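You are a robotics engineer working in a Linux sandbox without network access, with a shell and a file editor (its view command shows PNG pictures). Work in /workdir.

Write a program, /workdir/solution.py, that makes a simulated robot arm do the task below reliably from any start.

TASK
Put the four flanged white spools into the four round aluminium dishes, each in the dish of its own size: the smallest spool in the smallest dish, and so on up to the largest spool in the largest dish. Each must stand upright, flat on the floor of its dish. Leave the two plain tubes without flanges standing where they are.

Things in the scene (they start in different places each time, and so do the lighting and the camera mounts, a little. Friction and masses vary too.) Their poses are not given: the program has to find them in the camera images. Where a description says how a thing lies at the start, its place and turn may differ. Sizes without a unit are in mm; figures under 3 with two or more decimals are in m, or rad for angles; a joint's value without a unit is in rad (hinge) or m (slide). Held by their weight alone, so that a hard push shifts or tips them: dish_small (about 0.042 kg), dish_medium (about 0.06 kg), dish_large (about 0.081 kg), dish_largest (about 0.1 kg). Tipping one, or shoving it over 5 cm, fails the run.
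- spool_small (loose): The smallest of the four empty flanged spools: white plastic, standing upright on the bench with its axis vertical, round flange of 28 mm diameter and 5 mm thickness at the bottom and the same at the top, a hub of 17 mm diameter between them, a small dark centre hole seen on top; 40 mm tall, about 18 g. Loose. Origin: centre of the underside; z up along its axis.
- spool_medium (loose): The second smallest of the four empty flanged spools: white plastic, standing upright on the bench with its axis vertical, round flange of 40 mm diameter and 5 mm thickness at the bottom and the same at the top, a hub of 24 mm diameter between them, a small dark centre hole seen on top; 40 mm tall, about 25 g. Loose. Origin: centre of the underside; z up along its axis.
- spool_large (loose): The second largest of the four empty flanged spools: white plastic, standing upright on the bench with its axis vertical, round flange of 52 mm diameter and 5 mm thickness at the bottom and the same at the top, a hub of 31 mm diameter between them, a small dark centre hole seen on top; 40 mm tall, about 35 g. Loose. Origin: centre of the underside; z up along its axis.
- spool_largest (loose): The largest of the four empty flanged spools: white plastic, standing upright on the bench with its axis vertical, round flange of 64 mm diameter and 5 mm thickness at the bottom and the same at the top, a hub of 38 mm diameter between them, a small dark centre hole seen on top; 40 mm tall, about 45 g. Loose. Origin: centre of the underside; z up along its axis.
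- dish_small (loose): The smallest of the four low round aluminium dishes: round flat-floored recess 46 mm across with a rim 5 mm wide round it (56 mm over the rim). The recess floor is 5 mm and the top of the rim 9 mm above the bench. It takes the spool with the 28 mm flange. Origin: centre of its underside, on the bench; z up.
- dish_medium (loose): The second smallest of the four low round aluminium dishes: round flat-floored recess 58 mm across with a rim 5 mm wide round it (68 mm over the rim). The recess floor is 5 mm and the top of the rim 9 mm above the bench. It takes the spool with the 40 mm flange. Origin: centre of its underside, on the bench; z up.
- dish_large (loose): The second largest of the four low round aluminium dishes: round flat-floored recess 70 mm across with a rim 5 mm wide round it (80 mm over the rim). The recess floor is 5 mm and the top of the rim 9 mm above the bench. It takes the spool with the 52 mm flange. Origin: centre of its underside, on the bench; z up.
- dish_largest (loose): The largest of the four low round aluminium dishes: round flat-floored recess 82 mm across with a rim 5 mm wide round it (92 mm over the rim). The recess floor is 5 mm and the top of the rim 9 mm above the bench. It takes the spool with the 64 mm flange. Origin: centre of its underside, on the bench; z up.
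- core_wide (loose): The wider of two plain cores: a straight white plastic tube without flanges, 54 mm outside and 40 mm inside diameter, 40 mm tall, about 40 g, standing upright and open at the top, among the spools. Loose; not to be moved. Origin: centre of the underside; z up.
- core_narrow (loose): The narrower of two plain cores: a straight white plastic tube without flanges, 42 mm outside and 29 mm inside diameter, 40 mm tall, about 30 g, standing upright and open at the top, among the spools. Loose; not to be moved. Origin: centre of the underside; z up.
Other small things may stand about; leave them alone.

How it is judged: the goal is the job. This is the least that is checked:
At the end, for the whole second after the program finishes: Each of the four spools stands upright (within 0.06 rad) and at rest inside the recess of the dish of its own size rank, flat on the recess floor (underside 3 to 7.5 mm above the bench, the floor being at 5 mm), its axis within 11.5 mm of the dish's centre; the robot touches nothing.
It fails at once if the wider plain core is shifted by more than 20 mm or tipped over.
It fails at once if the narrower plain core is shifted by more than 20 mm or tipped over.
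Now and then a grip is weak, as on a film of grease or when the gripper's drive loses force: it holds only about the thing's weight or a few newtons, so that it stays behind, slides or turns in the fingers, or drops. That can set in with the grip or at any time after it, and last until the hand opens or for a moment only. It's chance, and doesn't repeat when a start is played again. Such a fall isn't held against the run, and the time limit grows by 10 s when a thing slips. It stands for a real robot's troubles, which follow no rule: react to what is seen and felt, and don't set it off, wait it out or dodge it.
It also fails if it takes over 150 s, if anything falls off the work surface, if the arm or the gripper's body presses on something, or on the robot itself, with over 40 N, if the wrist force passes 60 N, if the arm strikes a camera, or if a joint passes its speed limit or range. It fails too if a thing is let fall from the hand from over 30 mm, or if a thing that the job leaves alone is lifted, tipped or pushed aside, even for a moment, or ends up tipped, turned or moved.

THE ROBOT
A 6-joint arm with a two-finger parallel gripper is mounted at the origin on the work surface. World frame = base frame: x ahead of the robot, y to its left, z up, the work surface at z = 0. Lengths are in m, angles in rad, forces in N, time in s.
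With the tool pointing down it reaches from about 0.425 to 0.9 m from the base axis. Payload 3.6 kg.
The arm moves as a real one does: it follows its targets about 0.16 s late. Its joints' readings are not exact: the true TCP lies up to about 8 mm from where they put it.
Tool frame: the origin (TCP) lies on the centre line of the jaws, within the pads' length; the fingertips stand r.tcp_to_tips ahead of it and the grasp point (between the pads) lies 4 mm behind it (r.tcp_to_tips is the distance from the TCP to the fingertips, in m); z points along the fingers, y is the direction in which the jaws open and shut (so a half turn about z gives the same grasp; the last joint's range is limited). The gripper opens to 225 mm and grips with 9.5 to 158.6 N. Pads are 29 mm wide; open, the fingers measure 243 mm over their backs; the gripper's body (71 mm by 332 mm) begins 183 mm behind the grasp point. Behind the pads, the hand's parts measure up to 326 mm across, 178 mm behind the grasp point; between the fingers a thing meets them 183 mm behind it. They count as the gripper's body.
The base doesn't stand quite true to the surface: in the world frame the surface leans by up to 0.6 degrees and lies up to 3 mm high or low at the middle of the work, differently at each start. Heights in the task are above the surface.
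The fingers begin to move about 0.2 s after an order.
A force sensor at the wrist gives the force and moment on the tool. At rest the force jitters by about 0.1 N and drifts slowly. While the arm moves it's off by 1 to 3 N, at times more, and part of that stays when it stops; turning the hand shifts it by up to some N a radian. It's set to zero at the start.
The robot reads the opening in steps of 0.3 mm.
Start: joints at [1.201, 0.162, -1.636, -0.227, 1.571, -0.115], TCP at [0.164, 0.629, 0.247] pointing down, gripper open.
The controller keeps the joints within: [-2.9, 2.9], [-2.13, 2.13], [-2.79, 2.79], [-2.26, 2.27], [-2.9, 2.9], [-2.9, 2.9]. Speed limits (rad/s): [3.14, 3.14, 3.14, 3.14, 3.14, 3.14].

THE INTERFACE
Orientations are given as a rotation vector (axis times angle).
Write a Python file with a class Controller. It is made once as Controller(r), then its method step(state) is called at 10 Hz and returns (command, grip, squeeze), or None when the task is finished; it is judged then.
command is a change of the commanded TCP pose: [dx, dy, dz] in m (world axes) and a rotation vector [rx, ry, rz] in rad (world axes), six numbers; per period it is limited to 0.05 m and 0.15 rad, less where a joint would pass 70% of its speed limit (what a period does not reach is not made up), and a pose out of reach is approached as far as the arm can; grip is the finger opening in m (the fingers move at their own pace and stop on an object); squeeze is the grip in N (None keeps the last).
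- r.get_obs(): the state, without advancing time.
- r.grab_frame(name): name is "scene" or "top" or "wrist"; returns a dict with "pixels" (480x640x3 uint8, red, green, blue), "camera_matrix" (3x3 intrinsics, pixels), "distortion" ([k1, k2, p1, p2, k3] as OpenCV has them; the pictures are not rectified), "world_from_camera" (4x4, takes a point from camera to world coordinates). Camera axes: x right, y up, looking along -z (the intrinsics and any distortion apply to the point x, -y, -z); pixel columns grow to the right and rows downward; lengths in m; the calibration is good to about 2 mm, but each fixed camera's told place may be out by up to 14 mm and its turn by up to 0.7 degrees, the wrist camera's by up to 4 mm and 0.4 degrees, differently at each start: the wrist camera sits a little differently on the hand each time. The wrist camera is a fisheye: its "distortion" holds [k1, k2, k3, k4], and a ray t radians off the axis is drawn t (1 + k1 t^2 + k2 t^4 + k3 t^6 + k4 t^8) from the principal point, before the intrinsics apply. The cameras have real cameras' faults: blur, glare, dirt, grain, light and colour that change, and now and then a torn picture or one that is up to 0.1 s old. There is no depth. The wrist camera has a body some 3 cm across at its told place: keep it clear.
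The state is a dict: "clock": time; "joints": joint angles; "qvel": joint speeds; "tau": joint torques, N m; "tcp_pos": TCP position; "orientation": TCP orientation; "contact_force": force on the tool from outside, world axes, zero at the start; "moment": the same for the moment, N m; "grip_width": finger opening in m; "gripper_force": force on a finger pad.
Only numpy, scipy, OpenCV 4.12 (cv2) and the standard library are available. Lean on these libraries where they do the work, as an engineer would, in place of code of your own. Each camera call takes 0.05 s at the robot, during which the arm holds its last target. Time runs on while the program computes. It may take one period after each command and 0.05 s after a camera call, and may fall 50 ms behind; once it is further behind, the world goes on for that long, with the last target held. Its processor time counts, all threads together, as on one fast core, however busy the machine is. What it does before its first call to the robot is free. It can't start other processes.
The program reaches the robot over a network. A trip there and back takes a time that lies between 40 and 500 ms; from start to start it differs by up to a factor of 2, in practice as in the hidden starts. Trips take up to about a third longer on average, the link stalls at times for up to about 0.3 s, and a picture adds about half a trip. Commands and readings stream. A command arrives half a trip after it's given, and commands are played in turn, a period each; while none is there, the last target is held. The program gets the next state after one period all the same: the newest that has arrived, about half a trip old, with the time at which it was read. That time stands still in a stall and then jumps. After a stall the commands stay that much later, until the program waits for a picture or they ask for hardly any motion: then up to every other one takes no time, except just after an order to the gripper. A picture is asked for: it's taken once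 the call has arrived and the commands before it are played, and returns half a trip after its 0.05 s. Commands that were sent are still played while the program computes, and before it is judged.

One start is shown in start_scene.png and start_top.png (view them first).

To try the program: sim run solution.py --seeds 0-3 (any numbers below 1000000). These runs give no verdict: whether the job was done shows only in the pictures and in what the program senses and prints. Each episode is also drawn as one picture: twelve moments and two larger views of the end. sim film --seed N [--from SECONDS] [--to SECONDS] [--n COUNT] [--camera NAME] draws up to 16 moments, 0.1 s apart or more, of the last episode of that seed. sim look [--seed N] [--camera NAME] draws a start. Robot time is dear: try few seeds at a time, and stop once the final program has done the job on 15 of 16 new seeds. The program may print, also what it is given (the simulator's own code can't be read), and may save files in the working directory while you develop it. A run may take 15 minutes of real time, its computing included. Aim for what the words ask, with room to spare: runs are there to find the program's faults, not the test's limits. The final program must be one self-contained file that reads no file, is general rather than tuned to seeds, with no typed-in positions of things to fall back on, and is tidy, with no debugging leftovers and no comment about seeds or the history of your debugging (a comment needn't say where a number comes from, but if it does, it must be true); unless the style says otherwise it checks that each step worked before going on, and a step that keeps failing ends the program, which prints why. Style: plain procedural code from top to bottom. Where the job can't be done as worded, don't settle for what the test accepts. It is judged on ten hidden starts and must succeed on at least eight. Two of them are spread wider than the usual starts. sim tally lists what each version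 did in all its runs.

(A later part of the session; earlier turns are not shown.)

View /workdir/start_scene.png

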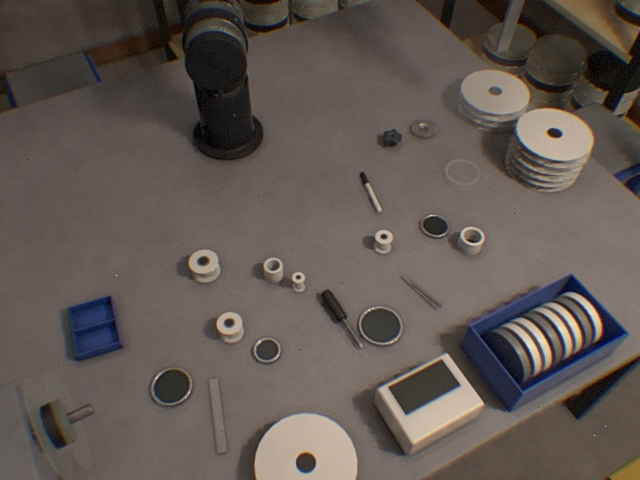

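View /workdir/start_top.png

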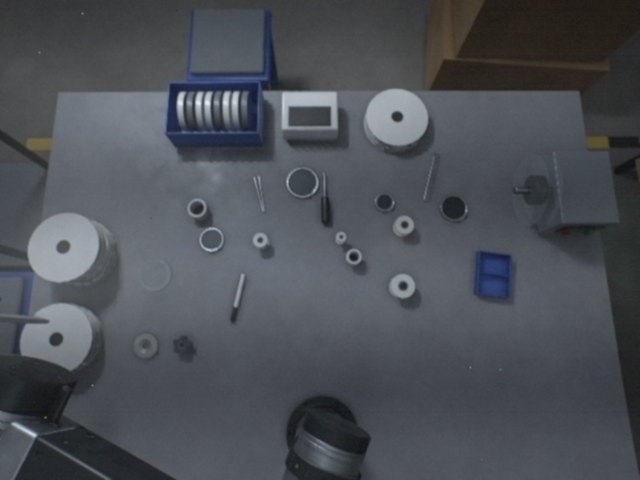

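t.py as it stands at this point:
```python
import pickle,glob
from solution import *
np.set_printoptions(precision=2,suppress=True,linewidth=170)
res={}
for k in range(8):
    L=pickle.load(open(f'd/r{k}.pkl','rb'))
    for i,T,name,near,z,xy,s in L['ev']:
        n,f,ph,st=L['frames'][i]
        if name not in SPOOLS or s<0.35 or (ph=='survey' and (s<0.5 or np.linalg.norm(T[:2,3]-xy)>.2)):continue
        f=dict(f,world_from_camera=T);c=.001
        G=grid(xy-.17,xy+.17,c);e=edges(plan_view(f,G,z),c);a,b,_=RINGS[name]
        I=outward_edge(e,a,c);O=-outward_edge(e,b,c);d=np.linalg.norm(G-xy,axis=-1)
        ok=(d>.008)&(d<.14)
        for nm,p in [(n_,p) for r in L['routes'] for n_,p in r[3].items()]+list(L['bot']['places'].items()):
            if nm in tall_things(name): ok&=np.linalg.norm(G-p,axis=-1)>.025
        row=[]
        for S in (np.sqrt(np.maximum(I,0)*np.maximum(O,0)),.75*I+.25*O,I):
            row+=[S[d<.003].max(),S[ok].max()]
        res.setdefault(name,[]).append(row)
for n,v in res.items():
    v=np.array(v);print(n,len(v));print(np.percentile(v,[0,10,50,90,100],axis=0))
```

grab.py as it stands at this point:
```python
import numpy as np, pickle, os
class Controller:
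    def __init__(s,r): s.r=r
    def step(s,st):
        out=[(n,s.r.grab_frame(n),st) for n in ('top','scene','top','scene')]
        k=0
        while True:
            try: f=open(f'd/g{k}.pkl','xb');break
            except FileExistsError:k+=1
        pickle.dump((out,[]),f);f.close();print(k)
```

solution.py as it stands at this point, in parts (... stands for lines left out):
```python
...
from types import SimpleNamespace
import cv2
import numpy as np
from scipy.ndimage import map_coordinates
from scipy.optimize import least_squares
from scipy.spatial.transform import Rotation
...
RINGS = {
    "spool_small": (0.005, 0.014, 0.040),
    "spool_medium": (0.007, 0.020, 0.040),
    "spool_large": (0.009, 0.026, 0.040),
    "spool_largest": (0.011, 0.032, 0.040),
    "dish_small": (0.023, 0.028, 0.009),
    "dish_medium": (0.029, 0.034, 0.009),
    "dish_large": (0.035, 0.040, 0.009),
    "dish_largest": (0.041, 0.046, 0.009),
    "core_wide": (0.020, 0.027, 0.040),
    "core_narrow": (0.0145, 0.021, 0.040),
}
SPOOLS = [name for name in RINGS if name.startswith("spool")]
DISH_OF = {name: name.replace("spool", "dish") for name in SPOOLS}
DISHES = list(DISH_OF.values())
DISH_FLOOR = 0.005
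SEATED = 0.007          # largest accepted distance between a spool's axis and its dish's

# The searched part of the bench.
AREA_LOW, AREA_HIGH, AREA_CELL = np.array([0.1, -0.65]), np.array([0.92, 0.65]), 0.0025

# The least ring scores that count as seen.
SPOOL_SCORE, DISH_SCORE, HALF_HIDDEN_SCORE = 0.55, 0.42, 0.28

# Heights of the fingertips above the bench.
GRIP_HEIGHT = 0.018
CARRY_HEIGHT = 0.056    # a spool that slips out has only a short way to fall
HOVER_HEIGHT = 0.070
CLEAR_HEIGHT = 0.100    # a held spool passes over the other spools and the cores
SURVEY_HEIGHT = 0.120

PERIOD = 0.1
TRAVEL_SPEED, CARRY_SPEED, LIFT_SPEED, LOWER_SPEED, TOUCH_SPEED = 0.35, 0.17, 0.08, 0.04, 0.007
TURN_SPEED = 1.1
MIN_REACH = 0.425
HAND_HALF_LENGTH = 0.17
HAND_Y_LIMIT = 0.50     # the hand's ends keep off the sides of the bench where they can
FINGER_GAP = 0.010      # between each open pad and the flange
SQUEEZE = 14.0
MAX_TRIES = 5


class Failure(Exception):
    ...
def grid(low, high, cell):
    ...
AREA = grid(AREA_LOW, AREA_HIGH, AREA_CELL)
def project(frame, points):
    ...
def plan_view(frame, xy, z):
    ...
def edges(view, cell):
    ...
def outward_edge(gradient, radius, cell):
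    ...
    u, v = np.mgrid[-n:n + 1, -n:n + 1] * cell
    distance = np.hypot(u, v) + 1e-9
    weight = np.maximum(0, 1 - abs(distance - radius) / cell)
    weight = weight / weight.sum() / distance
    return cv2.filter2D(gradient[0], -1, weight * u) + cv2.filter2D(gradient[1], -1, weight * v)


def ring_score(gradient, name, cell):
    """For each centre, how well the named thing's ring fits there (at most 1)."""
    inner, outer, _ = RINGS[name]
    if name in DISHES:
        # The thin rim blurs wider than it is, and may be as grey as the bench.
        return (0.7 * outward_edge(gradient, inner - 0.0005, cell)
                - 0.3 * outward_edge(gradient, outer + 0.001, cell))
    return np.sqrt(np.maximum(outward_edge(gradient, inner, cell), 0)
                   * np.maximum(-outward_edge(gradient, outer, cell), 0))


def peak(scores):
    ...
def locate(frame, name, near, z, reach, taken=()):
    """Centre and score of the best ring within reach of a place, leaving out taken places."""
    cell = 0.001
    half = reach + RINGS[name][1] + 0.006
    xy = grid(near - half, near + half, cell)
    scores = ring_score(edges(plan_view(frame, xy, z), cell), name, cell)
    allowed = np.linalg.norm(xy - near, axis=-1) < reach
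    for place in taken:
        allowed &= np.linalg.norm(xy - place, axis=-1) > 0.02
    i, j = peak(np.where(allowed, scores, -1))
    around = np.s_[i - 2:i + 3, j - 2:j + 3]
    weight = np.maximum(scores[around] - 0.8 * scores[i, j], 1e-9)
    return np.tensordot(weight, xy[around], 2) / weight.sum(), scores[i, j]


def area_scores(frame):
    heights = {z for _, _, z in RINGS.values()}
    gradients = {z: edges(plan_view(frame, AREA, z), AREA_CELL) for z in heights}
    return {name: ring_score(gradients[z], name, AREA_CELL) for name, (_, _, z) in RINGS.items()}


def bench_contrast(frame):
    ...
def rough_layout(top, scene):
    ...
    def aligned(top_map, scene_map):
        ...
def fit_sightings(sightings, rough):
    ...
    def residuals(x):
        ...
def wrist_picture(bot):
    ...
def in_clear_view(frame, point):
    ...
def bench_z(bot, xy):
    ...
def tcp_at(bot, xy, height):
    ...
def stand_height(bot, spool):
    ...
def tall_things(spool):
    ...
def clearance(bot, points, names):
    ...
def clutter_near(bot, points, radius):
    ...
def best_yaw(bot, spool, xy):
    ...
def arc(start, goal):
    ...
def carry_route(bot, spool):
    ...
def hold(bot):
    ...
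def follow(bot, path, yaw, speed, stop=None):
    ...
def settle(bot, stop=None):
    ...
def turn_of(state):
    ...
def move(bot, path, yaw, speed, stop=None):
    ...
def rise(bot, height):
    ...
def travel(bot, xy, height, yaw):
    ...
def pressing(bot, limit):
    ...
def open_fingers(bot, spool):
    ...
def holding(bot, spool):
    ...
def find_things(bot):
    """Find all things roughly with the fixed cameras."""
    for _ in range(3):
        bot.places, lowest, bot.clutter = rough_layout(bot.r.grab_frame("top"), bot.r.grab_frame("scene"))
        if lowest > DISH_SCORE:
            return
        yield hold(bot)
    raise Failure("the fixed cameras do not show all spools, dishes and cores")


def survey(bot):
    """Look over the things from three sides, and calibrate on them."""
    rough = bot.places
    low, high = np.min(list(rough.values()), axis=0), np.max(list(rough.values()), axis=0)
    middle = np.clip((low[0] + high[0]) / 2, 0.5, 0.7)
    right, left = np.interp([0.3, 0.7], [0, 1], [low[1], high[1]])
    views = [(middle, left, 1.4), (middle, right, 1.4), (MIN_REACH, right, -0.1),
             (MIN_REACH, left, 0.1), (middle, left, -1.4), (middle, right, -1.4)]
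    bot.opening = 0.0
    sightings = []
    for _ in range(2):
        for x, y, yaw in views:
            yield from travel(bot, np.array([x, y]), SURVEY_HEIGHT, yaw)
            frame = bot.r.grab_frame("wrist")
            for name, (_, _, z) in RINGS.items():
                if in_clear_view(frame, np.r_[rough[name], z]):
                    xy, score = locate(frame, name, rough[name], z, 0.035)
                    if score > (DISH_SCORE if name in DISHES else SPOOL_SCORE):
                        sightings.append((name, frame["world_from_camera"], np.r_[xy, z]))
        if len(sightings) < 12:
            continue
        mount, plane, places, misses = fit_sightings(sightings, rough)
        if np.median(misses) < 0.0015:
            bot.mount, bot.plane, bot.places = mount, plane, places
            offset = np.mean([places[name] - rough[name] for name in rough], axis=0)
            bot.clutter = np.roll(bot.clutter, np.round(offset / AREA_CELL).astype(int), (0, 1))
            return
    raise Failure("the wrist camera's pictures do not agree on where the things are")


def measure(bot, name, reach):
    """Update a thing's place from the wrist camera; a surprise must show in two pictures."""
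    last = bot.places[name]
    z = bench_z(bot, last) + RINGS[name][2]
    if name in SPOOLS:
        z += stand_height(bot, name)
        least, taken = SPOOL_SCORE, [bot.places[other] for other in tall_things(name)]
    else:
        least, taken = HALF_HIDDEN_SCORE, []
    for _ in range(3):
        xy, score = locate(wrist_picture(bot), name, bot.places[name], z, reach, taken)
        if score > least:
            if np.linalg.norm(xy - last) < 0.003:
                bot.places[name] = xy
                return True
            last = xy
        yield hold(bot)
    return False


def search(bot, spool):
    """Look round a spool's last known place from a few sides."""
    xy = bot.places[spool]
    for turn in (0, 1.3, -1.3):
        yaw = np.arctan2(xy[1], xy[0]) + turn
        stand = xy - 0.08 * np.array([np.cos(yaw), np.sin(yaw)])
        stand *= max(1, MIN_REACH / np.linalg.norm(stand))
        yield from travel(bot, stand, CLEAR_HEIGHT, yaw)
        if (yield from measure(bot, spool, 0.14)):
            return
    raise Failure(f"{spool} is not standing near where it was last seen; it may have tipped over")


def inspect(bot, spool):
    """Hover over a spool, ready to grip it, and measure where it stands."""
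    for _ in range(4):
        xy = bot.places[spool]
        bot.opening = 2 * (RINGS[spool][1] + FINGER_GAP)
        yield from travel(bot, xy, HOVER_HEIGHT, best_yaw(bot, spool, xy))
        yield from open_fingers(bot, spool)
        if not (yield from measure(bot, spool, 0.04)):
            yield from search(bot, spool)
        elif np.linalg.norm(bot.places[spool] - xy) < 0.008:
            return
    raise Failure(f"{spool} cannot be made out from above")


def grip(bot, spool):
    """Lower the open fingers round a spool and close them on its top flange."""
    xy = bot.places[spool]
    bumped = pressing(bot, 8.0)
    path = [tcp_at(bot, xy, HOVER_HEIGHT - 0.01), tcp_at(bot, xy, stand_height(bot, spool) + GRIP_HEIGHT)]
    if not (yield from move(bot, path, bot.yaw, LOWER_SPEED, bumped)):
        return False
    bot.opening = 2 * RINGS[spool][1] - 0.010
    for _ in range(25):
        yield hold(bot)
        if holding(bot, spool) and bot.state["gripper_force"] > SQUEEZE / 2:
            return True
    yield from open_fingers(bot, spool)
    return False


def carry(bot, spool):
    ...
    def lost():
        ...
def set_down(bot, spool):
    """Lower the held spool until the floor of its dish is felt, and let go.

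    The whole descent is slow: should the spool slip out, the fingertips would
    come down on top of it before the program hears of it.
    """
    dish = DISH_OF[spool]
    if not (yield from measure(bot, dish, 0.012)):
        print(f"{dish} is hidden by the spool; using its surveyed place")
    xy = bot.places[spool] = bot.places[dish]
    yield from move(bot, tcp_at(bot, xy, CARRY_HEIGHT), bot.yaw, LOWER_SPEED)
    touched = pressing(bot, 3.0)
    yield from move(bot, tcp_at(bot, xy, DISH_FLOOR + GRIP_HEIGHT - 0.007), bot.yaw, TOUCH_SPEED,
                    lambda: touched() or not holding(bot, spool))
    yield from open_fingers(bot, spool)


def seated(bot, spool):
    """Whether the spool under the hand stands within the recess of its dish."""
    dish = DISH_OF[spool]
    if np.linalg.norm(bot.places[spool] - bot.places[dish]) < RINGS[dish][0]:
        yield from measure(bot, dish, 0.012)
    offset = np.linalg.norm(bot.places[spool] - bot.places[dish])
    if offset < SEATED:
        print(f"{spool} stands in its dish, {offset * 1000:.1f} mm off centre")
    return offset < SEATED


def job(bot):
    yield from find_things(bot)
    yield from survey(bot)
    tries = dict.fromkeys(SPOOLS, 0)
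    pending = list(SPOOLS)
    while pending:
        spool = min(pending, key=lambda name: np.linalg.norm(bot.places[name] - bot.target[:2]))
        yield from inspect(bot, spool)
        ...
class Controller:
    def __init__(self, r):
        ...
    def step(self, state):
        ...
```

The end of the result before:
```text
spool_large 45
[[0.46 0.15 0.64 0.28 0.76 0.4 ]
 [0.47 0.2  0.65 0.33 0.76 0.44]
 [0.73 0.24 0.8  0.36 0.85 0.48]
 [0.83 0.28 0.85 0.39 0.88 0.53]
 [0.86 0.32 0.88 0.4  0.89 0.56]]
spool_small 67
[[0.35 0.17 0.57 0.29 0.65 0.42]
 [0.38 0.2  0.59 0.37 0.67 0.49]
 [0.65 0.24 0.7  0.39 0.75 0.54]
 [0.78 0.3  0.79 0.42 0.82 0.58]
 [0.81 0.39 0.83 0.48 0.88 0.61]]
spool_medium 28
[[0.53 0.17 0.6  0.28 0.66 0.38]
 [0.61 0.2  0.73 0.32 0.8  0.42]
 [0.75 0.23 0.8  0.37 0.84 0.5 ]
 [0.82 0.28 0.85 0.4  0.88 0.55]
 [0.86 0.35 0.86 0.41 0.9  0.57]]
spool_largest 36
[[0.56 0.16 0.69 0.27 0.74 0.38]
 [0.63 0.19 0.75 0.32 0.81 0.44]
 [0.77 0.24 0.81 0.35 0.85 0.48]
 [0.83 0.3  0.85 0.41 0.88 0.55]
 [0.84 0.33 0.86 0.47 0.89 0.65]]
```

```bash
cd /workdir; python3 - <<'E'
s=open('solution.py').read()
def rep(a,b):
    global s
    assert a in s,a
    s=s.replace(a,b)
def between(a,b,new):
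    global s
    i=s.index(a);j=s.index(b,i);s=s[:i]+new+s[j:]
between("def ring_score","def peak",'''def ring_score(gradient, name, cell, identified):
    """For each centre, how well the named thing's ring fits there (at most 1).

    Telling the white things apart takes both edges of the ring. Once one is
    identified its dark middle counts most, as glare can wash out the outer edge.
    """
    inner, outer, _ = RINGS[name]
    if name in DISHES:
        # The thin rim blurs wider than it is, and may be as grey as the bench.
        inner, outer = inner - 0.0005, outer + 0.001
    rising, falling = outward_edge(gradient, inner, cell), -outward_edge(gradient, outer, cell)
    if identified or name in DISHES:
        return 0.72 * rising + 0.28 * falling
    return np.sqrt(np.maximum(rising, 0) * np.maximum(falling, 0))


''')
rep("cell), name, cell)","cell), name, cell, True)")
rep("name, AREA_CELL) for name","name, AREA_CELL, False) for name")
rep("SPOOL_SCORE, DISH_SCORE, HALF_HIDDEN_SCORE = 0.55, 0.42, 0.28","ROUGH_SCORE, WHITE_SCORE, DISH_SCORE, HALF_HIDDEN_SCORE = 0.36, 0.52, 0.42, 0.24")
rep("if lowest > DISH_SCORE:","if lowest > ROUGH_SCORE:")
rep("SPOOL_SCORE","WHITE_SCORE")
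rep("< 0.003:\n                bot.places[name] = xy","< 0.004:\n                bot.places[name] = xy")
rep("HAND_HALF_LENGTH =","CAMERA_AHEAD = 0.085    # the wrist camera's distance from the TCP along the tool's x\nHAND_HALF_LENGTH =")
between("def search","    bot.opening = 2 * RINGS[spool][1] - 0.010",'''def inspect(bot, spool):
    """Find a spool at or near its last known place, with the camera straight above it."""
    bot.opening = 2 * (RINGS[spool][1] + FINGER_GAP)
    xy = bot.places[spool]
    radial = np.arctan2(xy[1], xy[0])
    for yaw in (best_yaw(bot, spool, xy), radial + 1.3, radial - 1.3):
        stand = xy - CAMERA_AHEAD * np.array([np.cos(yaw), np.sin(yaw)])
        stand *= np.clip(np.hypot(*stand), MIN_REACH, MAX_REACH) / np.hypot(*stand)
        yield from travel(bot, stand, HOVER_HEIGHT, yaw)
        if (yield from measure(bot, spool, 0.03)) or (yield from measure(bot, spool, 0.14)):
            return
    raise Failure(f"{spool} is not standing near where it was last seen; it may have tipped over")


def grip(bot, spool):
    """Lower the open fingers round a spool and close them on its top flange."""
    xy = bot.places[spool]
    yield from travel(bot, xy, HOVER_HEIGHT - 0.01, best_yaw(bot, spool, xy))
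    yield from open_fingers(bot, spool)
    goal = tcp_at(bot, xy, stand_height(bot, spool) + GRIP_HEIGHT)
    if not (yield from move(bot, goal, bot.yaw, LOWER_SPEED, pressing(bot, 8.0))):
        return False
''')
rep("MIN_REACH = 0.425","MIN_REACH, MAX_REACH = 0.425, 0.89")
rep("    for _ in range(3):\n        xy, score = locate(wrist","    for _ in range(2):\n        xy, score = locate(wrist")
between("def seated","def job",'''def seated(bot, spool):
    """Whether the spool under the camera stands within the recess of its dish."""
    dish = DISH_OF[spool]
    if np.linalg.norm(bot.places[spool] - bot.places[dish]) > RINGS[dish][0]:
        return False
    if not (yield from measure(bot, dish, 0.02)):
        print(f"{dish} is hidden by the spool; using its last measured place")
    offset = np.linalg.norm(bot.places[spool] - bot.places[dish])
    if offset < SEATED:
        print(f"{spool} stands in its dish, {offset * 1000:.1f} mm off centre")
    return offset < SEATED


''')
rep("using its surveyed place","using its last measured place")
open('solution.py','w').write(s)
E
sed -i "s/'search',//" hook.py
sim run grab.py --seeds 100-135 >/dev/null
cat > t.py <<'E'
import pickle,glob,time
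from solution import *
np.set_printoptions(precision=3,suppress=True)
ims=[];P=[]
for k in range(12,48):
    out,_=pickle.load(open(f'd/g{k}.pkl','rb'))
    p,l,c=rough_layout(out[0][1],out[1][1]);p2,l2,_=rough_layout(out[2][1],out[3][1])
    a=np.array([p[n] for n in RINGS]);P.append(a);R=np.array([v[1] for v in RINGS.values()])
    gap=np.linalg.norm(a[:,None]-a,axis=-1)-R-R[:,None]+np.eye(10)
    print(k,'%.2f %.2f'%(l,l2),'%.3f'%max(np.linalg.norm(p[n]-p2[n]) for n in p),'gap %.3f'%gap.min())
    im=plan_view(out[0][1],AREA,0.02)[...,::-1].copy()
    for i,n in enumerate(RINGS):
        q=((p[n]-AREA_LOW)/AREA_CELL)[::-1].astype(int);cv2.putText(im,n[0]+str(i%4),(q[0]+8,q[1]-8),0,.45,(0,0,255),1)
    ims.append(im[70:290,60:460])
P=np.array(P);r=np.linalg.norm(P,axis=-1);print(P.min((0,1)),P.max((0,1)),r.min(),r.max())
cv2.imwrite('m.png',np.vstack([np.hstack(ims[i:i+4]) for i in range(0,36,4)]))
E
python3 t.py | paste - - -
```

View /workdir/m.png

```text
12 0.61 0.61 0.000 gap 0.030	13 0.63 0.63 0.000 gap 0.034	14 0.62 0.61 0.000 gap 0.042
15 0.60 0.60 0.000 gap 0.053	16 0.65 0.65 0.000 gap 0.037	17 0.58 0.58 0.000 gap 0.039
18 0.60 0.60 0.000 gap 0.029	19 0.53 0.53 0.002 gap 0.065	20 0.66 0.66 0.000 gap 0.037
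21 0.61 0.61 0.003 gap 0.028	22 0.59 0.59 0.000 gap 0.043	23 0.56 0.56 0.002 gap 0.033
24 0.59 0.59 0.000 gap 0.041	25 0.65 0.65 0.000 gap 0.033	26 0.61 0.62 0.002 gap 0.037
27 0.60 0.60 0.000 gap 0.032	28 0.57 0.57 0.000 gap 0.040	29 0.63 0.63 0.000 gap 0.031
30 0.56 0.56 0.000 gap 0.034	31 0.64 0.64 0.000 gap 0.037	32 0.57 0.56 0.000 gap 0.069
33 0.61 0.61 0.000 gap 0.035	34 0.59 0.59 0.002 gap 0.033	35 0.57 0.58 0.000 gap 0.037
36 0.60 0.60 0.000 gap 0.030	37 0.62 0.63 0.000 gap 0.036	38 0.60 0.60 0.000 gap 0.035
39 0.60 0.60 0.000 gap 0.034	40 0.59 0.59 0.000 gap 0.028	41 0.61 0.60 0.000 gap 0.033
42 0.56 0.56 0.000 gap 0.043	43 0.58 0.58 0.000 gap 0.034	44 0.64 0.64 0.000 gap 0.036
45 0.57 0.57 0.000 gap 0.038	46 0.59 0.59 0.000 gap 0.031	47 0.63 0.63 0.000 gap 0.036
[ 0.315 -0.415] [0.708 0.405] 0.3736642878306704 0.7185140917198456
```

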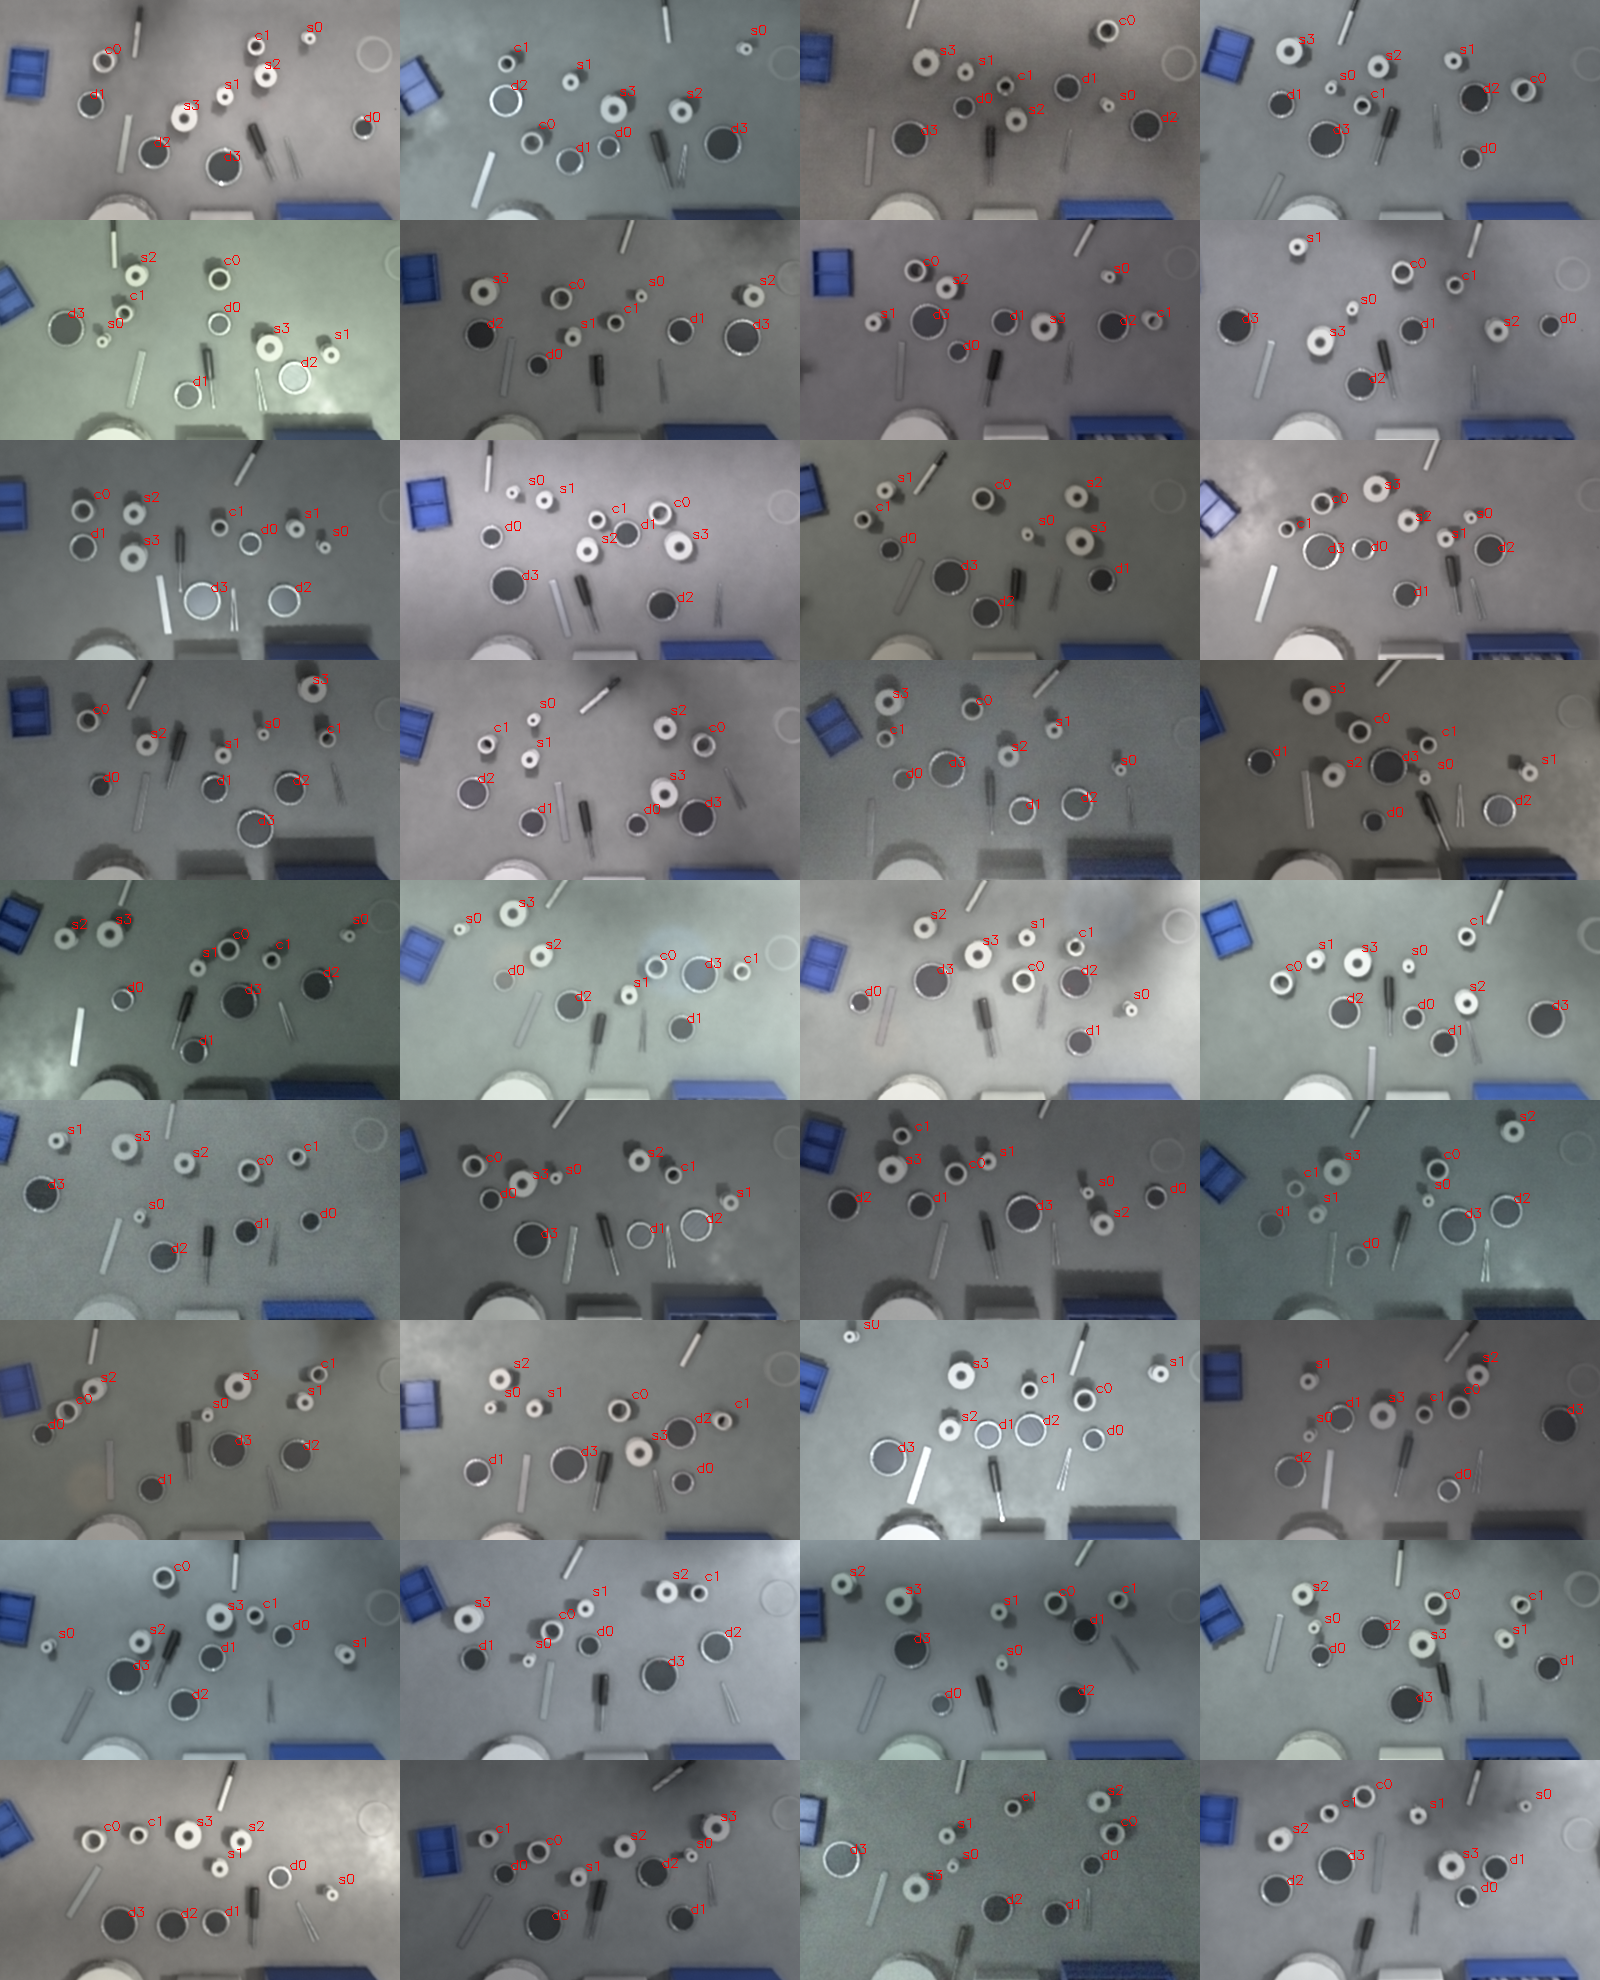

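```bash
cd /workdir; cat > hook2.py <<'E'

_C2=Controller
class Controller(_C2):
    n=0;k=0;prev=None
    def step(s,st):
        c=super().step(st);ph=_L.get('ph')
        if ph=='carry' and s.prev!='carry': s.k+=1;s.n=0;s.m=0
        s.prev=ph
        if c is None: return c
        if ph=='carry':
            s.n+=1
            at={1:22,3:26,7:18}.get(s.k)
            if at and at<=s.n<at+3: print('   DROP'); return c[0],s.bot.opening+0.013,c[2]
        if ph=='set_down' and s.k==5 and c[0][2]<-0.0006:
            s.m+=1
            if 6<=s.m<9: print('   DROP2'); return c[0],s.bot.opening+0.013,c[2]
        return c
E
cat solution.py hook.py > dev.py; cat dev.py hook2.py > drop.py; sim run dev.py --seeds 10,11,13 > o.txt; grep -v -e find_th -e drawn o.txt | cut -c1-150;  sim run drop.py --seeds 16-17 > o2.txt; grep -v -e find_th  o2.txt | cut -c1-150
```

```text
seed 10: ran (97.3 s, 0.62 s of it while the program computed)
  peaks (forces smoothed over 0.04 s; joint_speed as a share of its limit): {'wrist_N': 19.58, 'joint_speed': 0.33}
  printed:
      fit 26 mount [1.4 1.5 0.2] plane [-4.5 12.9  2.8] miss 0.5472316940091189 1.12105366671279 [3, 1, 5, 2, 4, 5, 2, 2, 1, 1]
      [0.0-15.7] survey () -> None yaw -1.40 w 0.6 gf 0.0
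         loc spool_large [-0.4 -0.4] 0.77
      [15.7-17.9] inspect ('spool_large',) -> None yaw -0.89 w 72.1 gf 0.0
      [17.9-21.7] grip ('spool_large',) -> True yaw -0.89 w 51.2 gf 14.0
      [21.7-25.6] carry ('spool_large',) -> True yaw -0.91 w 51.2 gf 14.0
         loc dish_large [2.1 0.6] 0.37
      [25.6-32.4] set_down ('spool_large',) -> None yaw -0.91 w 70.6 gf 0.0
         loc spool_large [2.9 0.9] 0.87
      [32.4-34.5] inspect ('spool_large',) -> None yaw -0.91 w 72.1 gf 0.0
         loc dish_large [ 1.4 -0.4] 0.43
    spool_large stands in its dish, 2.0 mm off centre
         loc spool_medium [-0.   0.7] 0.71
      [34.5-36.6] inspect ('spool_medium',) -> None yaw -0.62 w 60.1 gf 0.0
      [36.6-40.4] grip ('spool_medium',) -> True yaw -0.62 w 39.2 gf 14.0
      [40.4-44.8] carry ('spool_medium',) -> True yaw -0.57 w 39.2 gf 14.0
         loc dish_medium [0.1 0.1] 0.4
      [44.8-50.8] set_down ('spool_medium',) -> None yaw -0.57 w 58.6 gf 0.0
         loc spool_medium [2.  1.3] 0.74
      [50.8-53.0] inspect ('spool_medium',) -> None yaw -0.57 w 60.1 gf 0.0
         loc dish_medium [ 0.9 -0.7] 0.49
    spool_medium stands in its dish, 2.3 mm off centre
         loc spool_small [-0.2 -0.2] 0.71
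      [53.0-54.7] inspect ('spool_small',) -> None yaw -0.88 w 48.0 gf 0.0
      [54.7-58.4] grip ('spool_small',) -> True yaw -0.88 w 27.2 gf 14.0
      [58.4-63.1] carry ('spool_small',) -> True yaw -0.91 w 27.2 gf 14.0
         loc dish_small [-0.3 -0.8] 0.38
      [63.1-69.0] set_down ('spool_small',) -> None yaw -0.91 w 47.2 gf 0.0
         loc spool_small [ 2.1 -0.2] 0.73
      [69.0-71.1] inspect ('spool_small',) -> None yaw -0.91 w 48.0 gf 0.0
         loc dish_small [ 2.3 -1.2] 0.6
    spool_small stands in its dish, 1.0 mm off centre
         loc spool_largest [0.4 0.3] 0.85
      [71.1-73.4] inspect ('spool_largest',) -> None yaw -0.98 w 84.1 gf 0.0
      [73.4-77.3] grip ('spool_largest',) -> True yaw -0.97 w 63.2 gf 14.0
      [77.3-78.3] carry ('spool_largest',) -> False yaw -0.97 w 54.3 gf 0.0
    spool_largest slipped out of the fingers
         loc spool_largest [-0.6  2. ] 0.84
      [78.3-79.7] inspect ('spool_largest',) -> None yaw -0.97 w 84.1 gf 0.0
      [79.7-83.5] grip ('spool_largest',) -> True yaw -0.97 w 63.2 gf 14.0
      [83.5-86.8] carry ('spool_largest',) -> True yaw -0.97 w 63.2 gf 14.0
         loc dish_largest [-0.6 -0.6] 0.38
      [86.8-93.1] set_down ('spool_largest',) -> None yaw -0.97 w 83.2 gf 0.0
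         loc spool_largest [ 2.2 -0.5] 0.84
      [93.1-95.4] inspect ('spool_largest',) -> None yaw -0.97 w 84.1 gf 0.0
         loc dish_largest [ 0.5 -0.6] 0.6
    spool_largest stands in its dish, 1.7 mm off centre
    done: all four spools are in their dishes
    saved 9
seed 11: ran (102.05 s, 0.67 s of it while the program computed)
  peaks (forces smoothed over 0.04 s; joint_speed as a share of its limit): {'wrist_N': 19.67, 'joint_speed': 0.35}
  printed:
      fit 24 mount [-2.1  3.4  1. ] plane [ 0.5  8.2 -2.1] miss 0.43226489027091214 1.4565838772802013 [0, 2, 2, 5, 2, 5, 3, 5, 0, 0]
      [0.0-15.9] survey () -> None yaw -1.40 w 0.6 gf 0.0
         loc spool_largest [0.1 0.4] 0.74
      [15.9-18.9] inspect ('spool_largest',) -> None yaw 0.21 w 84.1 gf 0.0
      [18.9-22.6] grip ('spool_largest',) -> True yaw 0.21 w 63.5 gf 14.0
      [22.6-26.7] carry ('spool_largest',) -> True yaw 0.15 w 63.5 gf 14.0
         loc dish_largest [ 0.4 -0.7] 0.32
      [26.7-33.3] set_down ('spool_largest',) -> None yaw 0.15 w 82.7 gf 0.0
         loc spool_largest [1.  2.5] 0.74
      [33.3-35.6] inspect ('spool_largest',) -> None yaw 0.14 w 84.1 gf 0.0
         loc dish_largest [0.2 0.6] 0.48
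    spool_largest stands in its dish, 2.0 mm off centre
         loc spool_large [-1.6  2.6] 0.82
      [35.6-37.9] inspect ('spool_large',) -> None yaw 0.89 w 72.1 gf 0.0
      [37.9-41.8] grip ('spool_large',) -> True yaw 0.89 w 51.2 gf 14.3
      [41.8-47.9] carry ('spool_large',) -> True yaw 0.43 w 51.2 gf 14.0
         loc dish_large [-0.6 -2.2] 0.3
      [47.9-55.0] set_down ('spool_large',) -> None yaw 0.43 w 70.4 gf 0.0
         loc spool_large [1.5 1.5] 0.84
      [55.0-57.3] inspect ('spool_large',) -> None yaw 0.43 w 72.1 gf 0.0
         loc dish_large [2.9 0.3] 0.53
    spool_large stands in its dish, 1.9 mm off centre
         loc spool_small [ 3.  -0.1] 0.73
      [57.3-60.0] inspect ('spool_small',) -> None yaw 0.19 w 48.0 gf 0.0
      [60.0-63.9] grip ('spool_small',) -> True yaw 0.19 w 27.2 gf 18.2
      [63.9-70.8] carry ('spool_small',) -> True yaw 0.13 w 27.2 gf 14.0
         loc dish_small [ 1. -0.] 0.34
      [70.8-78.2] set_down ('spool_small',) -> None yaw 0.13 w 46.0 gf 0.0
         loc spool_small [-1.2  1.9] 0.84
      [78.2-80.3] inspect ('spool_small',) -> None yaw 0.13 w 48.0 gf 0.0
         loc dish_small [-0.2  0.7] 0.54
    spool_small stands in its dish, 1.6 mm off centre
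         loc spool_medium [-0.  -0.8] 0.82
      [80.3-84.4] inspect ('spool_medium',) -> None yaw 0.79 w 60.1 gf 0.0
      [84.4-88.2] grip ('spool_medium',) -> True yaw 0.79 w 39.2 gf 14.1
      [88.2-92.1] carry ('spool_medium',) -> True yaw 0.53 w 39.2 gf 14.0
         loc dish_medium [-1.1 -1.4] 0.36
      [92.1-97.9] set_down ('spool_medium',) -> None yaw 0.53 w 57.8 gf 0.0
         loc spool_medium [1.  0.6] 0.86
      [97.9-100.1] inspect ('spool_medium',) -> None yaw 0.53 w 60.1 gf 0.0
         loc dish_medium [1.4 0.3] 0.51
    spool_medium stands in its dish, 0.5 mm off centre
    done: all four spools are in their dishes
    saved 10
seed 13: ran (100.86 s, 0.68 s of it while the program computed)
  peaks (forces smoothed over 0.04 s; joint_speed as a share of its limit): {'wrist_N': 25.46, 'joint_speed': 0.37}
  printed:
      fit 33 mount [-2.2  0.  -0.6] plane [-1.   7.3  2.9] miss 0.5546765880663906 1.2366586178067172 [4, 2, 2, 3, 3, 5, 2, 4, 4, 4]
      [0.0-15.2] survey () -> None yaw -1.40 w 0.6 gf 0.0
         loc spool_largest [ 0.3 -1. ] 0.86
      [15.2-16.5] inspect ('spool_largest',) -> None yaw -1.36 w 82.4 gf 0.0
      [16.5-20.2] grip ('spool_largest',) -> True yaw -1.36 w 63.5 gf 14.0
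      [20.2-23.9] carry ('spool_largest',) -> True yaw -1.40 w 63.5 gf 14.0
         loc dish_largest [1.5 0.3] 0.36
      [23.9-30.5] set_down ('spool_largest',) -> None yaw -1.40 w 83.5 gf 0.0
         loc spool_largest [ 2.7 -0.7] 0.86
      [30.5-32.7] inspect ('spool_largest',) -> None yaw -1.40 w 84.1 gf 0.0
         loc dish_largest [ 0.5 -1.4] 0.51
    spool_largest stands in its dish, 2.3 mm off centre
         loc spool_small [0.1 0.2] 0.78
      [32.7-34.6] inspect ('spool_small',) -> None yaw -1.19 w 48.0 gf 0.0
      [34.6-38.6] grip ('spool_small',) -> True yaw -1.18 w 27.2 gf 14.0
      [38.6-43.1] carry ('spool_small',) -> True yaw -1.19 w 27.2 gf 14.0
         loc dish_small [2.7 0.5] 0.34
      [43.1-49.9] set_down ('spool_small',) -> None yaw -1.19 w 47.5 gf 0.0
         loc spool_small [1.9 0.4] 0.8
      [49.9-52.0] inspect ('spool_small',) -> None yaw -1.19 w 48.0 gf 0.0
         loc dish_small [ 0.9 -0.3] 0.55
    spool_small stands in its dish, 1.2 mm off centre
         loc spool_large [1.6 0.3] 0.82
      [52.0-53.9] inspect ('spool_large',) -> None yaw -0.92 w 72.1 gf 0.0
      [53.9-60.1] grip ('spool_large',) -> True yaw 1.83 w 51.2 gf 14.0
      [60.1-67.4] carry ('spool_large',) -> True yaw 1.08 w 51.2 gf 14.0
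         loc dish_large [ 0.1 -4.1] 0.35
         loc dish_large [ 0.1 -4.1] 0.35
      [67.4-75.4] set_down ('spool_large',) -> None yaw 1.08 w 71.2 gf 0.0
         loc spool_large [ 1.  -1.2] 0.87
      [75.4-77.4] inspect ('spool_large',) -> None yaw 1.08 w 72.1 gf 0.0
         loc dish_large [ 1.5 -0.3] 0.44
    spool_large stands in its dish, 1.0 mm off centre
         loc spool_medium [ 1.3 -0.1] 0.86
      [77.4-79.5] inspect ('spool_medium',) -> None yaw 0.98 w 60.1 gf 0.0
      [79.5-83.4] grip ('spool_medium',) -> True yaw 0.98 w 39.2 gf 14.0
      [83.4-89.6] carry ('spool_medium',) -> True yaw 1.49 w 39.2 gf 14.0
         loc dish_medium [ 1.4 -3. ] 0.32
      [89.6-96.8] set_down ('spool_medium',) -> None yaw 1.49 w 59.5 gf 0.0
         loc spool_medium [2.  0.3] 0.84
      [96.8-99.0] inspect ('spool_medium',) -> None yaw 1.48 w 60.1 gf 0.0
         loc dish_medium [2.5 1.1] 0.46
    spool_medium stands in its dish, 0.9 mm off centre
    done: all four spools are in their dishes
    saved 8
3 run
seed 16: ran (124.1 s, 0.65 s of it while the program computed)
  peaks (forces smoothed over 0.04 s; joint_speed as a share of its limit): {'wrist_N': 29.96, 'joint_speed': 0.42}
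  printed:
      fit 39 mount [ 0.5  2.2 -0.6] plane [-1.8  6.4  5.8] miss 0.3214361121809495 1.2309215021673678 [4, 4, 5, 5, 4, 5, 4, 2, 2, 4]
      [0.0-16.1] survey () -> None yaw -1.40 w 0.6 gf 0.0
         loc spool_large [ 0.1 -0.3] 0.85
      [16.1-17.7] inspect ('spool_large',) -> None yaw -1.53 w 72.1 gf 0.0
      [17.7-21.7] grip ('spool_large',) -> True yaw -1.53 w 51.2 gf 14.0
       DROP
       DROP
       DROP
      [21.7-24.7] carry ('spool_large',) -> False yaw -1.51 w 44.3 gf 0.0
    spool_large slipped out of the fingers
         loc spool_large [  8.2 -12.6] 0.29
         loc spool_large [  6.7 -13.7] 0.31
         loc spool_large [ 14.3 -46.3] 0.84
         loc spool_large [ 14.4 -46.4] 0.85
      [24.7-27.3] inspect ('spool_large',) -> None yaw -1.51 w 72.1 gf 0.0
      [27.3-32.2] grip ('spool_large',) -> True yaw -0.54 w 51.2 gf 14.0
      [32.2-35.3] carry ('spool_large',) -> True yaw -0.60 w 51.2 gf 14.0
         loc dish_large [ 0.1 -0.9] 0.42
      [35.3-42.1] set_down ('spool_large',) -> None yaw -0.60 w 69.8 gf 0.0
         loc spool_large [3.2 0.9] 0.89
      [42.1-44.2] inspect ('spool_large',) -> None yaw -0.60 w 72.1 gf 0.0
         loc dish_large [ 1.2 -0. ] 0.52
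    spool_large stands in its dish, 2.2 mm off centre
         loc spool_small [ 0.  -0.5] 0.78
      [44.2-46.9] inspect ('spool_small',) -> None yaw -1.41 w 48.0 gf 0.0
      [46.9-51.0] grip ('spool_small',) -> True yaw -1.41 w 27.2 gf 14.0
       DROP
       DROP
       DROP
      [51.0-54.3] carry ('spool_small',) -> False yaw -1.46 w 23.7 gf 0.0
    spool_small slipped out of the fingers
         loc spool_small [-16.7  26.4] 0.37
         loc spool_small [-16.8  26.4] 0.38
         loc spool_small [-17.6  28.5] 0.79
         loc spool_small [-17.6  28.5] 0.77
      [54.3-57.2] inspect ('spool_small',) -> None yaw -1.47 w 48.0 gf 0.0
      [57.2-61.3] grip ('spool_small',) -> True yaw -1.42 w 27.2 gf 14.0
      [61.3-64.5] carry ('spool_small',) -> True yaw -1.46 w 27.2 gf 14.0
         loc dish_small [ 0.9 -0.3] 0.29
      [64.5-70.7] set_down ('spool_small',) -> None yaw -1.46 w 47.8 gf 0.0
         loc spool_small [ 1.9 -0.5] 0.81
      [70.7-72.9] inspect ('spool_small',) -> None yaw -1.46 w 48.0 gf 0.0
         loc dish_small [ 1.6 -2.1] 0.53
    spool_small stands in its dish, 1.6 mm off centre
         loc spool_medium [-0.1 -0.2] 0.85
      [72.9-75.4] inspect ('spool_medium',) -> None yaw -1.52 w 60.1 gf 0.0
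      [75.4-79.5] grip ('spool_medium',) -> True yaw -1.52 w 39.2 gf 14.0
      [79.5-83.7] carry ('spool_medium',) -> True yaw -1.20 w 39.2 gf 14.0
         loc dish_medium [1.1 0.3] 0.36
       DROP2
       DROP2
       DROP2
      [83.7-86.5] set_down ('spool_medium',) -> None yaw -1.20 w 58.3 gf 3.2
         loc spool_medium [-2.6  1.8] 0.84
      [86.5-88.3] inspect ('spool_medium',) -> None yaw -1.20 w 60.1 gf 0.0
         loc dish_medium [-0.8 -0.4] 0.27
    spool_medium stands in its dish, 2.9 mm off centre
         loc spool_largest [-0.2 -0.2] 0.85
      [88.3-90.8] inspect ('spool_largest',) -> None yaw -1.18 w 84.1 gf 0.0
      [90.8-94.9] grip ('spool_largest',) -> True yaw -1.18 w 63.2 gf 14.0
      [94.9-95.7] carry ('spool_largest',) -> False yaw -1.18 w 59.2 gf 0.0
    spool_largest slipped out of the fingers
         loc spool_largest [1.3 0.3] 0.85
      [95.7-97.2] inspect ('spool_largest',) -> None yaw -1.18 w 84.1 gf 0.0
      [97.2-101.5] grip ('spool_largest',) -> True yaw -1.18 w 63.2 gf 14.0
       DROP
       DROP
       DROP
      [101.5-104.0] carry ('spool_largest',) -> False yaw -1.07 w 59.8 gf 0.0
    spool_largest slipped out of the fingers
         loc spool_largest [-2.8 -7.2] 0.84
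         loc spool_largest [-2.9 -7.2] 0.85
      [104.0-105.7] inspect ('spool_largest',) -> None yaw -1.09 w 84.1 gf 0.0
      [105.7-109.7] grip ('spool_largest',) -> True yaw -1.11 w 63.2 gf 14.0
      [109.7-113.2] carry ('spool_largest',) -> True yaw -0.97 w 63.2 gf 14.0
         loc dish_largest [1.7 1. ] 0.28
      [113.2-119.9] set_down ('spool_largest',) -> None yaw -0.97 w 81.8 gf 0.0
         loc spool_largest [2.5 1.1] 0.83
      [119.9-122.0] inspect ('spool_largest',) -> None yaw -0.97 w 84.1 gf 0.0
         loc dish_largest [0.6 0. ] 0.41
    spool_largest stands in its dish, 2.2 mm off centre
    done: all four spools are in their dishes
    saved 12
seed 17: ran (104.07 s, 0.63 s of it while the program computed)
  peaks (forces smoothed over 0.04 s; joint_speed as a share of its limit): {'wrist_N': 26.16, 'joint_speed': 0.38}
  printed:
      fit 35 mount [-1.  -1.1 -1.1] plane [-1.4 16.2  4.5] miss 0.5681817603922562 1.3897488487782836 [5, 3, 2, 4, 2, 5, 5, 2, 2, 5]
      [0.0-16.7] survey () -> None yaw -1.40 w 0.6 gf 0.0
         loc spool_medium [ 0.4 -1.3] 0.86
      [16.7-18.1] inspect ('spool_medium',) -> None yaw -1.37 w 59.8 gf 0.0
      [18.1-22.1] grip ('spool_medium',) -> True yaw -1.37 w 39.2 gf 14.0
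       DROP
       DROP
       DROP
      [22.1-25.1] carry ('spool_medium',) -> False yaw -1.34 w 30.9 gf 0.0
    spool_medium slipped out of the fingers
         loc spool_medium [-9.9 23.9] 0.26
         loc spool_medium [ 14.7 -21. ] 0.26
         loc spool_medium [ 13.9 -48.2] 0.84
         loc spool_medium [ 13.9 -48.3] 0.84
      [25.1-27.9] inspect ('spool_medium',) -> None yaw -1.51 w 60.1 gf 0.0
      [27.9-32.2] grip ('spool_medium',) -> True yaw -1.45 w 39.2 gf 14.0
      [32.2-36.7] carry ('spool_medium',) -> True yaw -1.30 w 39.2 gf 14.0
         loc dish_medium [0.7 0.5] 0.38
      [36.7-43.7] set_down ('spool_medium',) -> None yaw -1.30 w 58.3 gf 0.0
         loc spool_medium [ 3.5 -0.5] 0.84
      [43.7-46.0] inspect ('spool_medium',) -> None yaw -1.30 w 60.1 gf 0.0
         loc dish_medium [ 1.9 -1.3] 0.51
    spool_medium stands in its dish, 1.7 mm off centre
         loc spool_large [1. 0.] 0.87
      [46.0-48.3] inspect ('spool_large',) -> None yaw -0.83 w 72.1 gf 0.0
      [48.3-52.3] grip ('spool_large',) -> True yaw -0.83 w 51.2 gf 14.0
       DROP
       DROP
       DROP
      [52.3-55.7] carry ('spool_large',) -> False yaw -0.88 w 43.2 gf 0.0
    spool_large slipped out of the fingers
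         loc spool_large [ 1.6 14.7] 0.86
         loc spool_large [ 1.6 14.6] 0.84
      [55.7-58.1] inspect ('spool_large',) -> None yaw -0.87 w 72.1 gf 0.0
      [58.1-62.1] grip ('spool_large',) -> True yaw -0.98 w 51.2 gf 14.0
      [62.1-65.2] carry ('spool_large',) -> True yaw -1.02 w 51.2 gf 14.0
         loc dish_large [ 1.1 -0.6] 0.4
      [65.2-71.4] set_down ('spool_large',) -> None yaw -1.02 w 71.2 gf 0.0
         loc spool_large [2.8 0.3] 0.88
      [71.4-73.6] inspect ('spool_large',) -> None yaw -1.02 w 72.1 gf 0.0
         loc dish_large [ 1.8 -0.8] 0.54
    spool_large stands in its dish, 1.5 mm off centre
         loc spool_medium [0.  0.3] 0.86
      [73.6-75.8] inspect ('spool_medium',) -> None yaw -1.04 w 60.1 gf 0.0
         loc dish_medium [-0.3  0.1] 0.51
    spool_medium stands in its dish, 2.1 mm off centre
         loc spool_small [-0.1 -0.1] 0.78
      [75.8-77.9] inspect ('spool_small',) -> None yaw -0.80 w 48.0 gf 0.0
      [77.9-82.0] grip ('spool_small',) -> True yaw -0.80 w 27.2 gf 14.0
      [82.0-86.1] carry ('spool_small',) -> True yaw -0.75 w 27.7 gf 2.0
         loc dish_small [2. 0.] 0.39
       DROP2
       DROP2
       DROP2
      [86.1-88.7] set_down ('spool_small',) -> None yaw -0.75 w 45.8 gf 0.0
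         loc spool_small [  1.9 -28.1] 0.36
         loc spool_small [  1.  -28.2] 0.35
         loc spool_small [-41.4  79.8] 0.37
         loc spool_small [  2.1 -28. ] 0.37
         loc spool_small [ -1.9 -29.8] 0.34
         loc spool_small [  3.1 -12.3] 0.34
         loc spool_small [-11.6 -56.2] 0.41
         loc spool_small [-27.1 -83.9] 0.37
         loc spool_small [-11.3  -3.3] 0.34
         loc spool_small [-11.   -2.8] 0.33
         loc spool_small [-20.3  87.8] 0.36
         loc spool_small [-27.  -32.7] 0.36
    stopped: spool_small is not standing near where it was last seen; it may have tipped over
    saved 11
seed 16 drawn, picture: /workdir/pics/film_64_16.png
seed 17 drawn, picture: /workdir/pics/film_64_17.png
2 run
```

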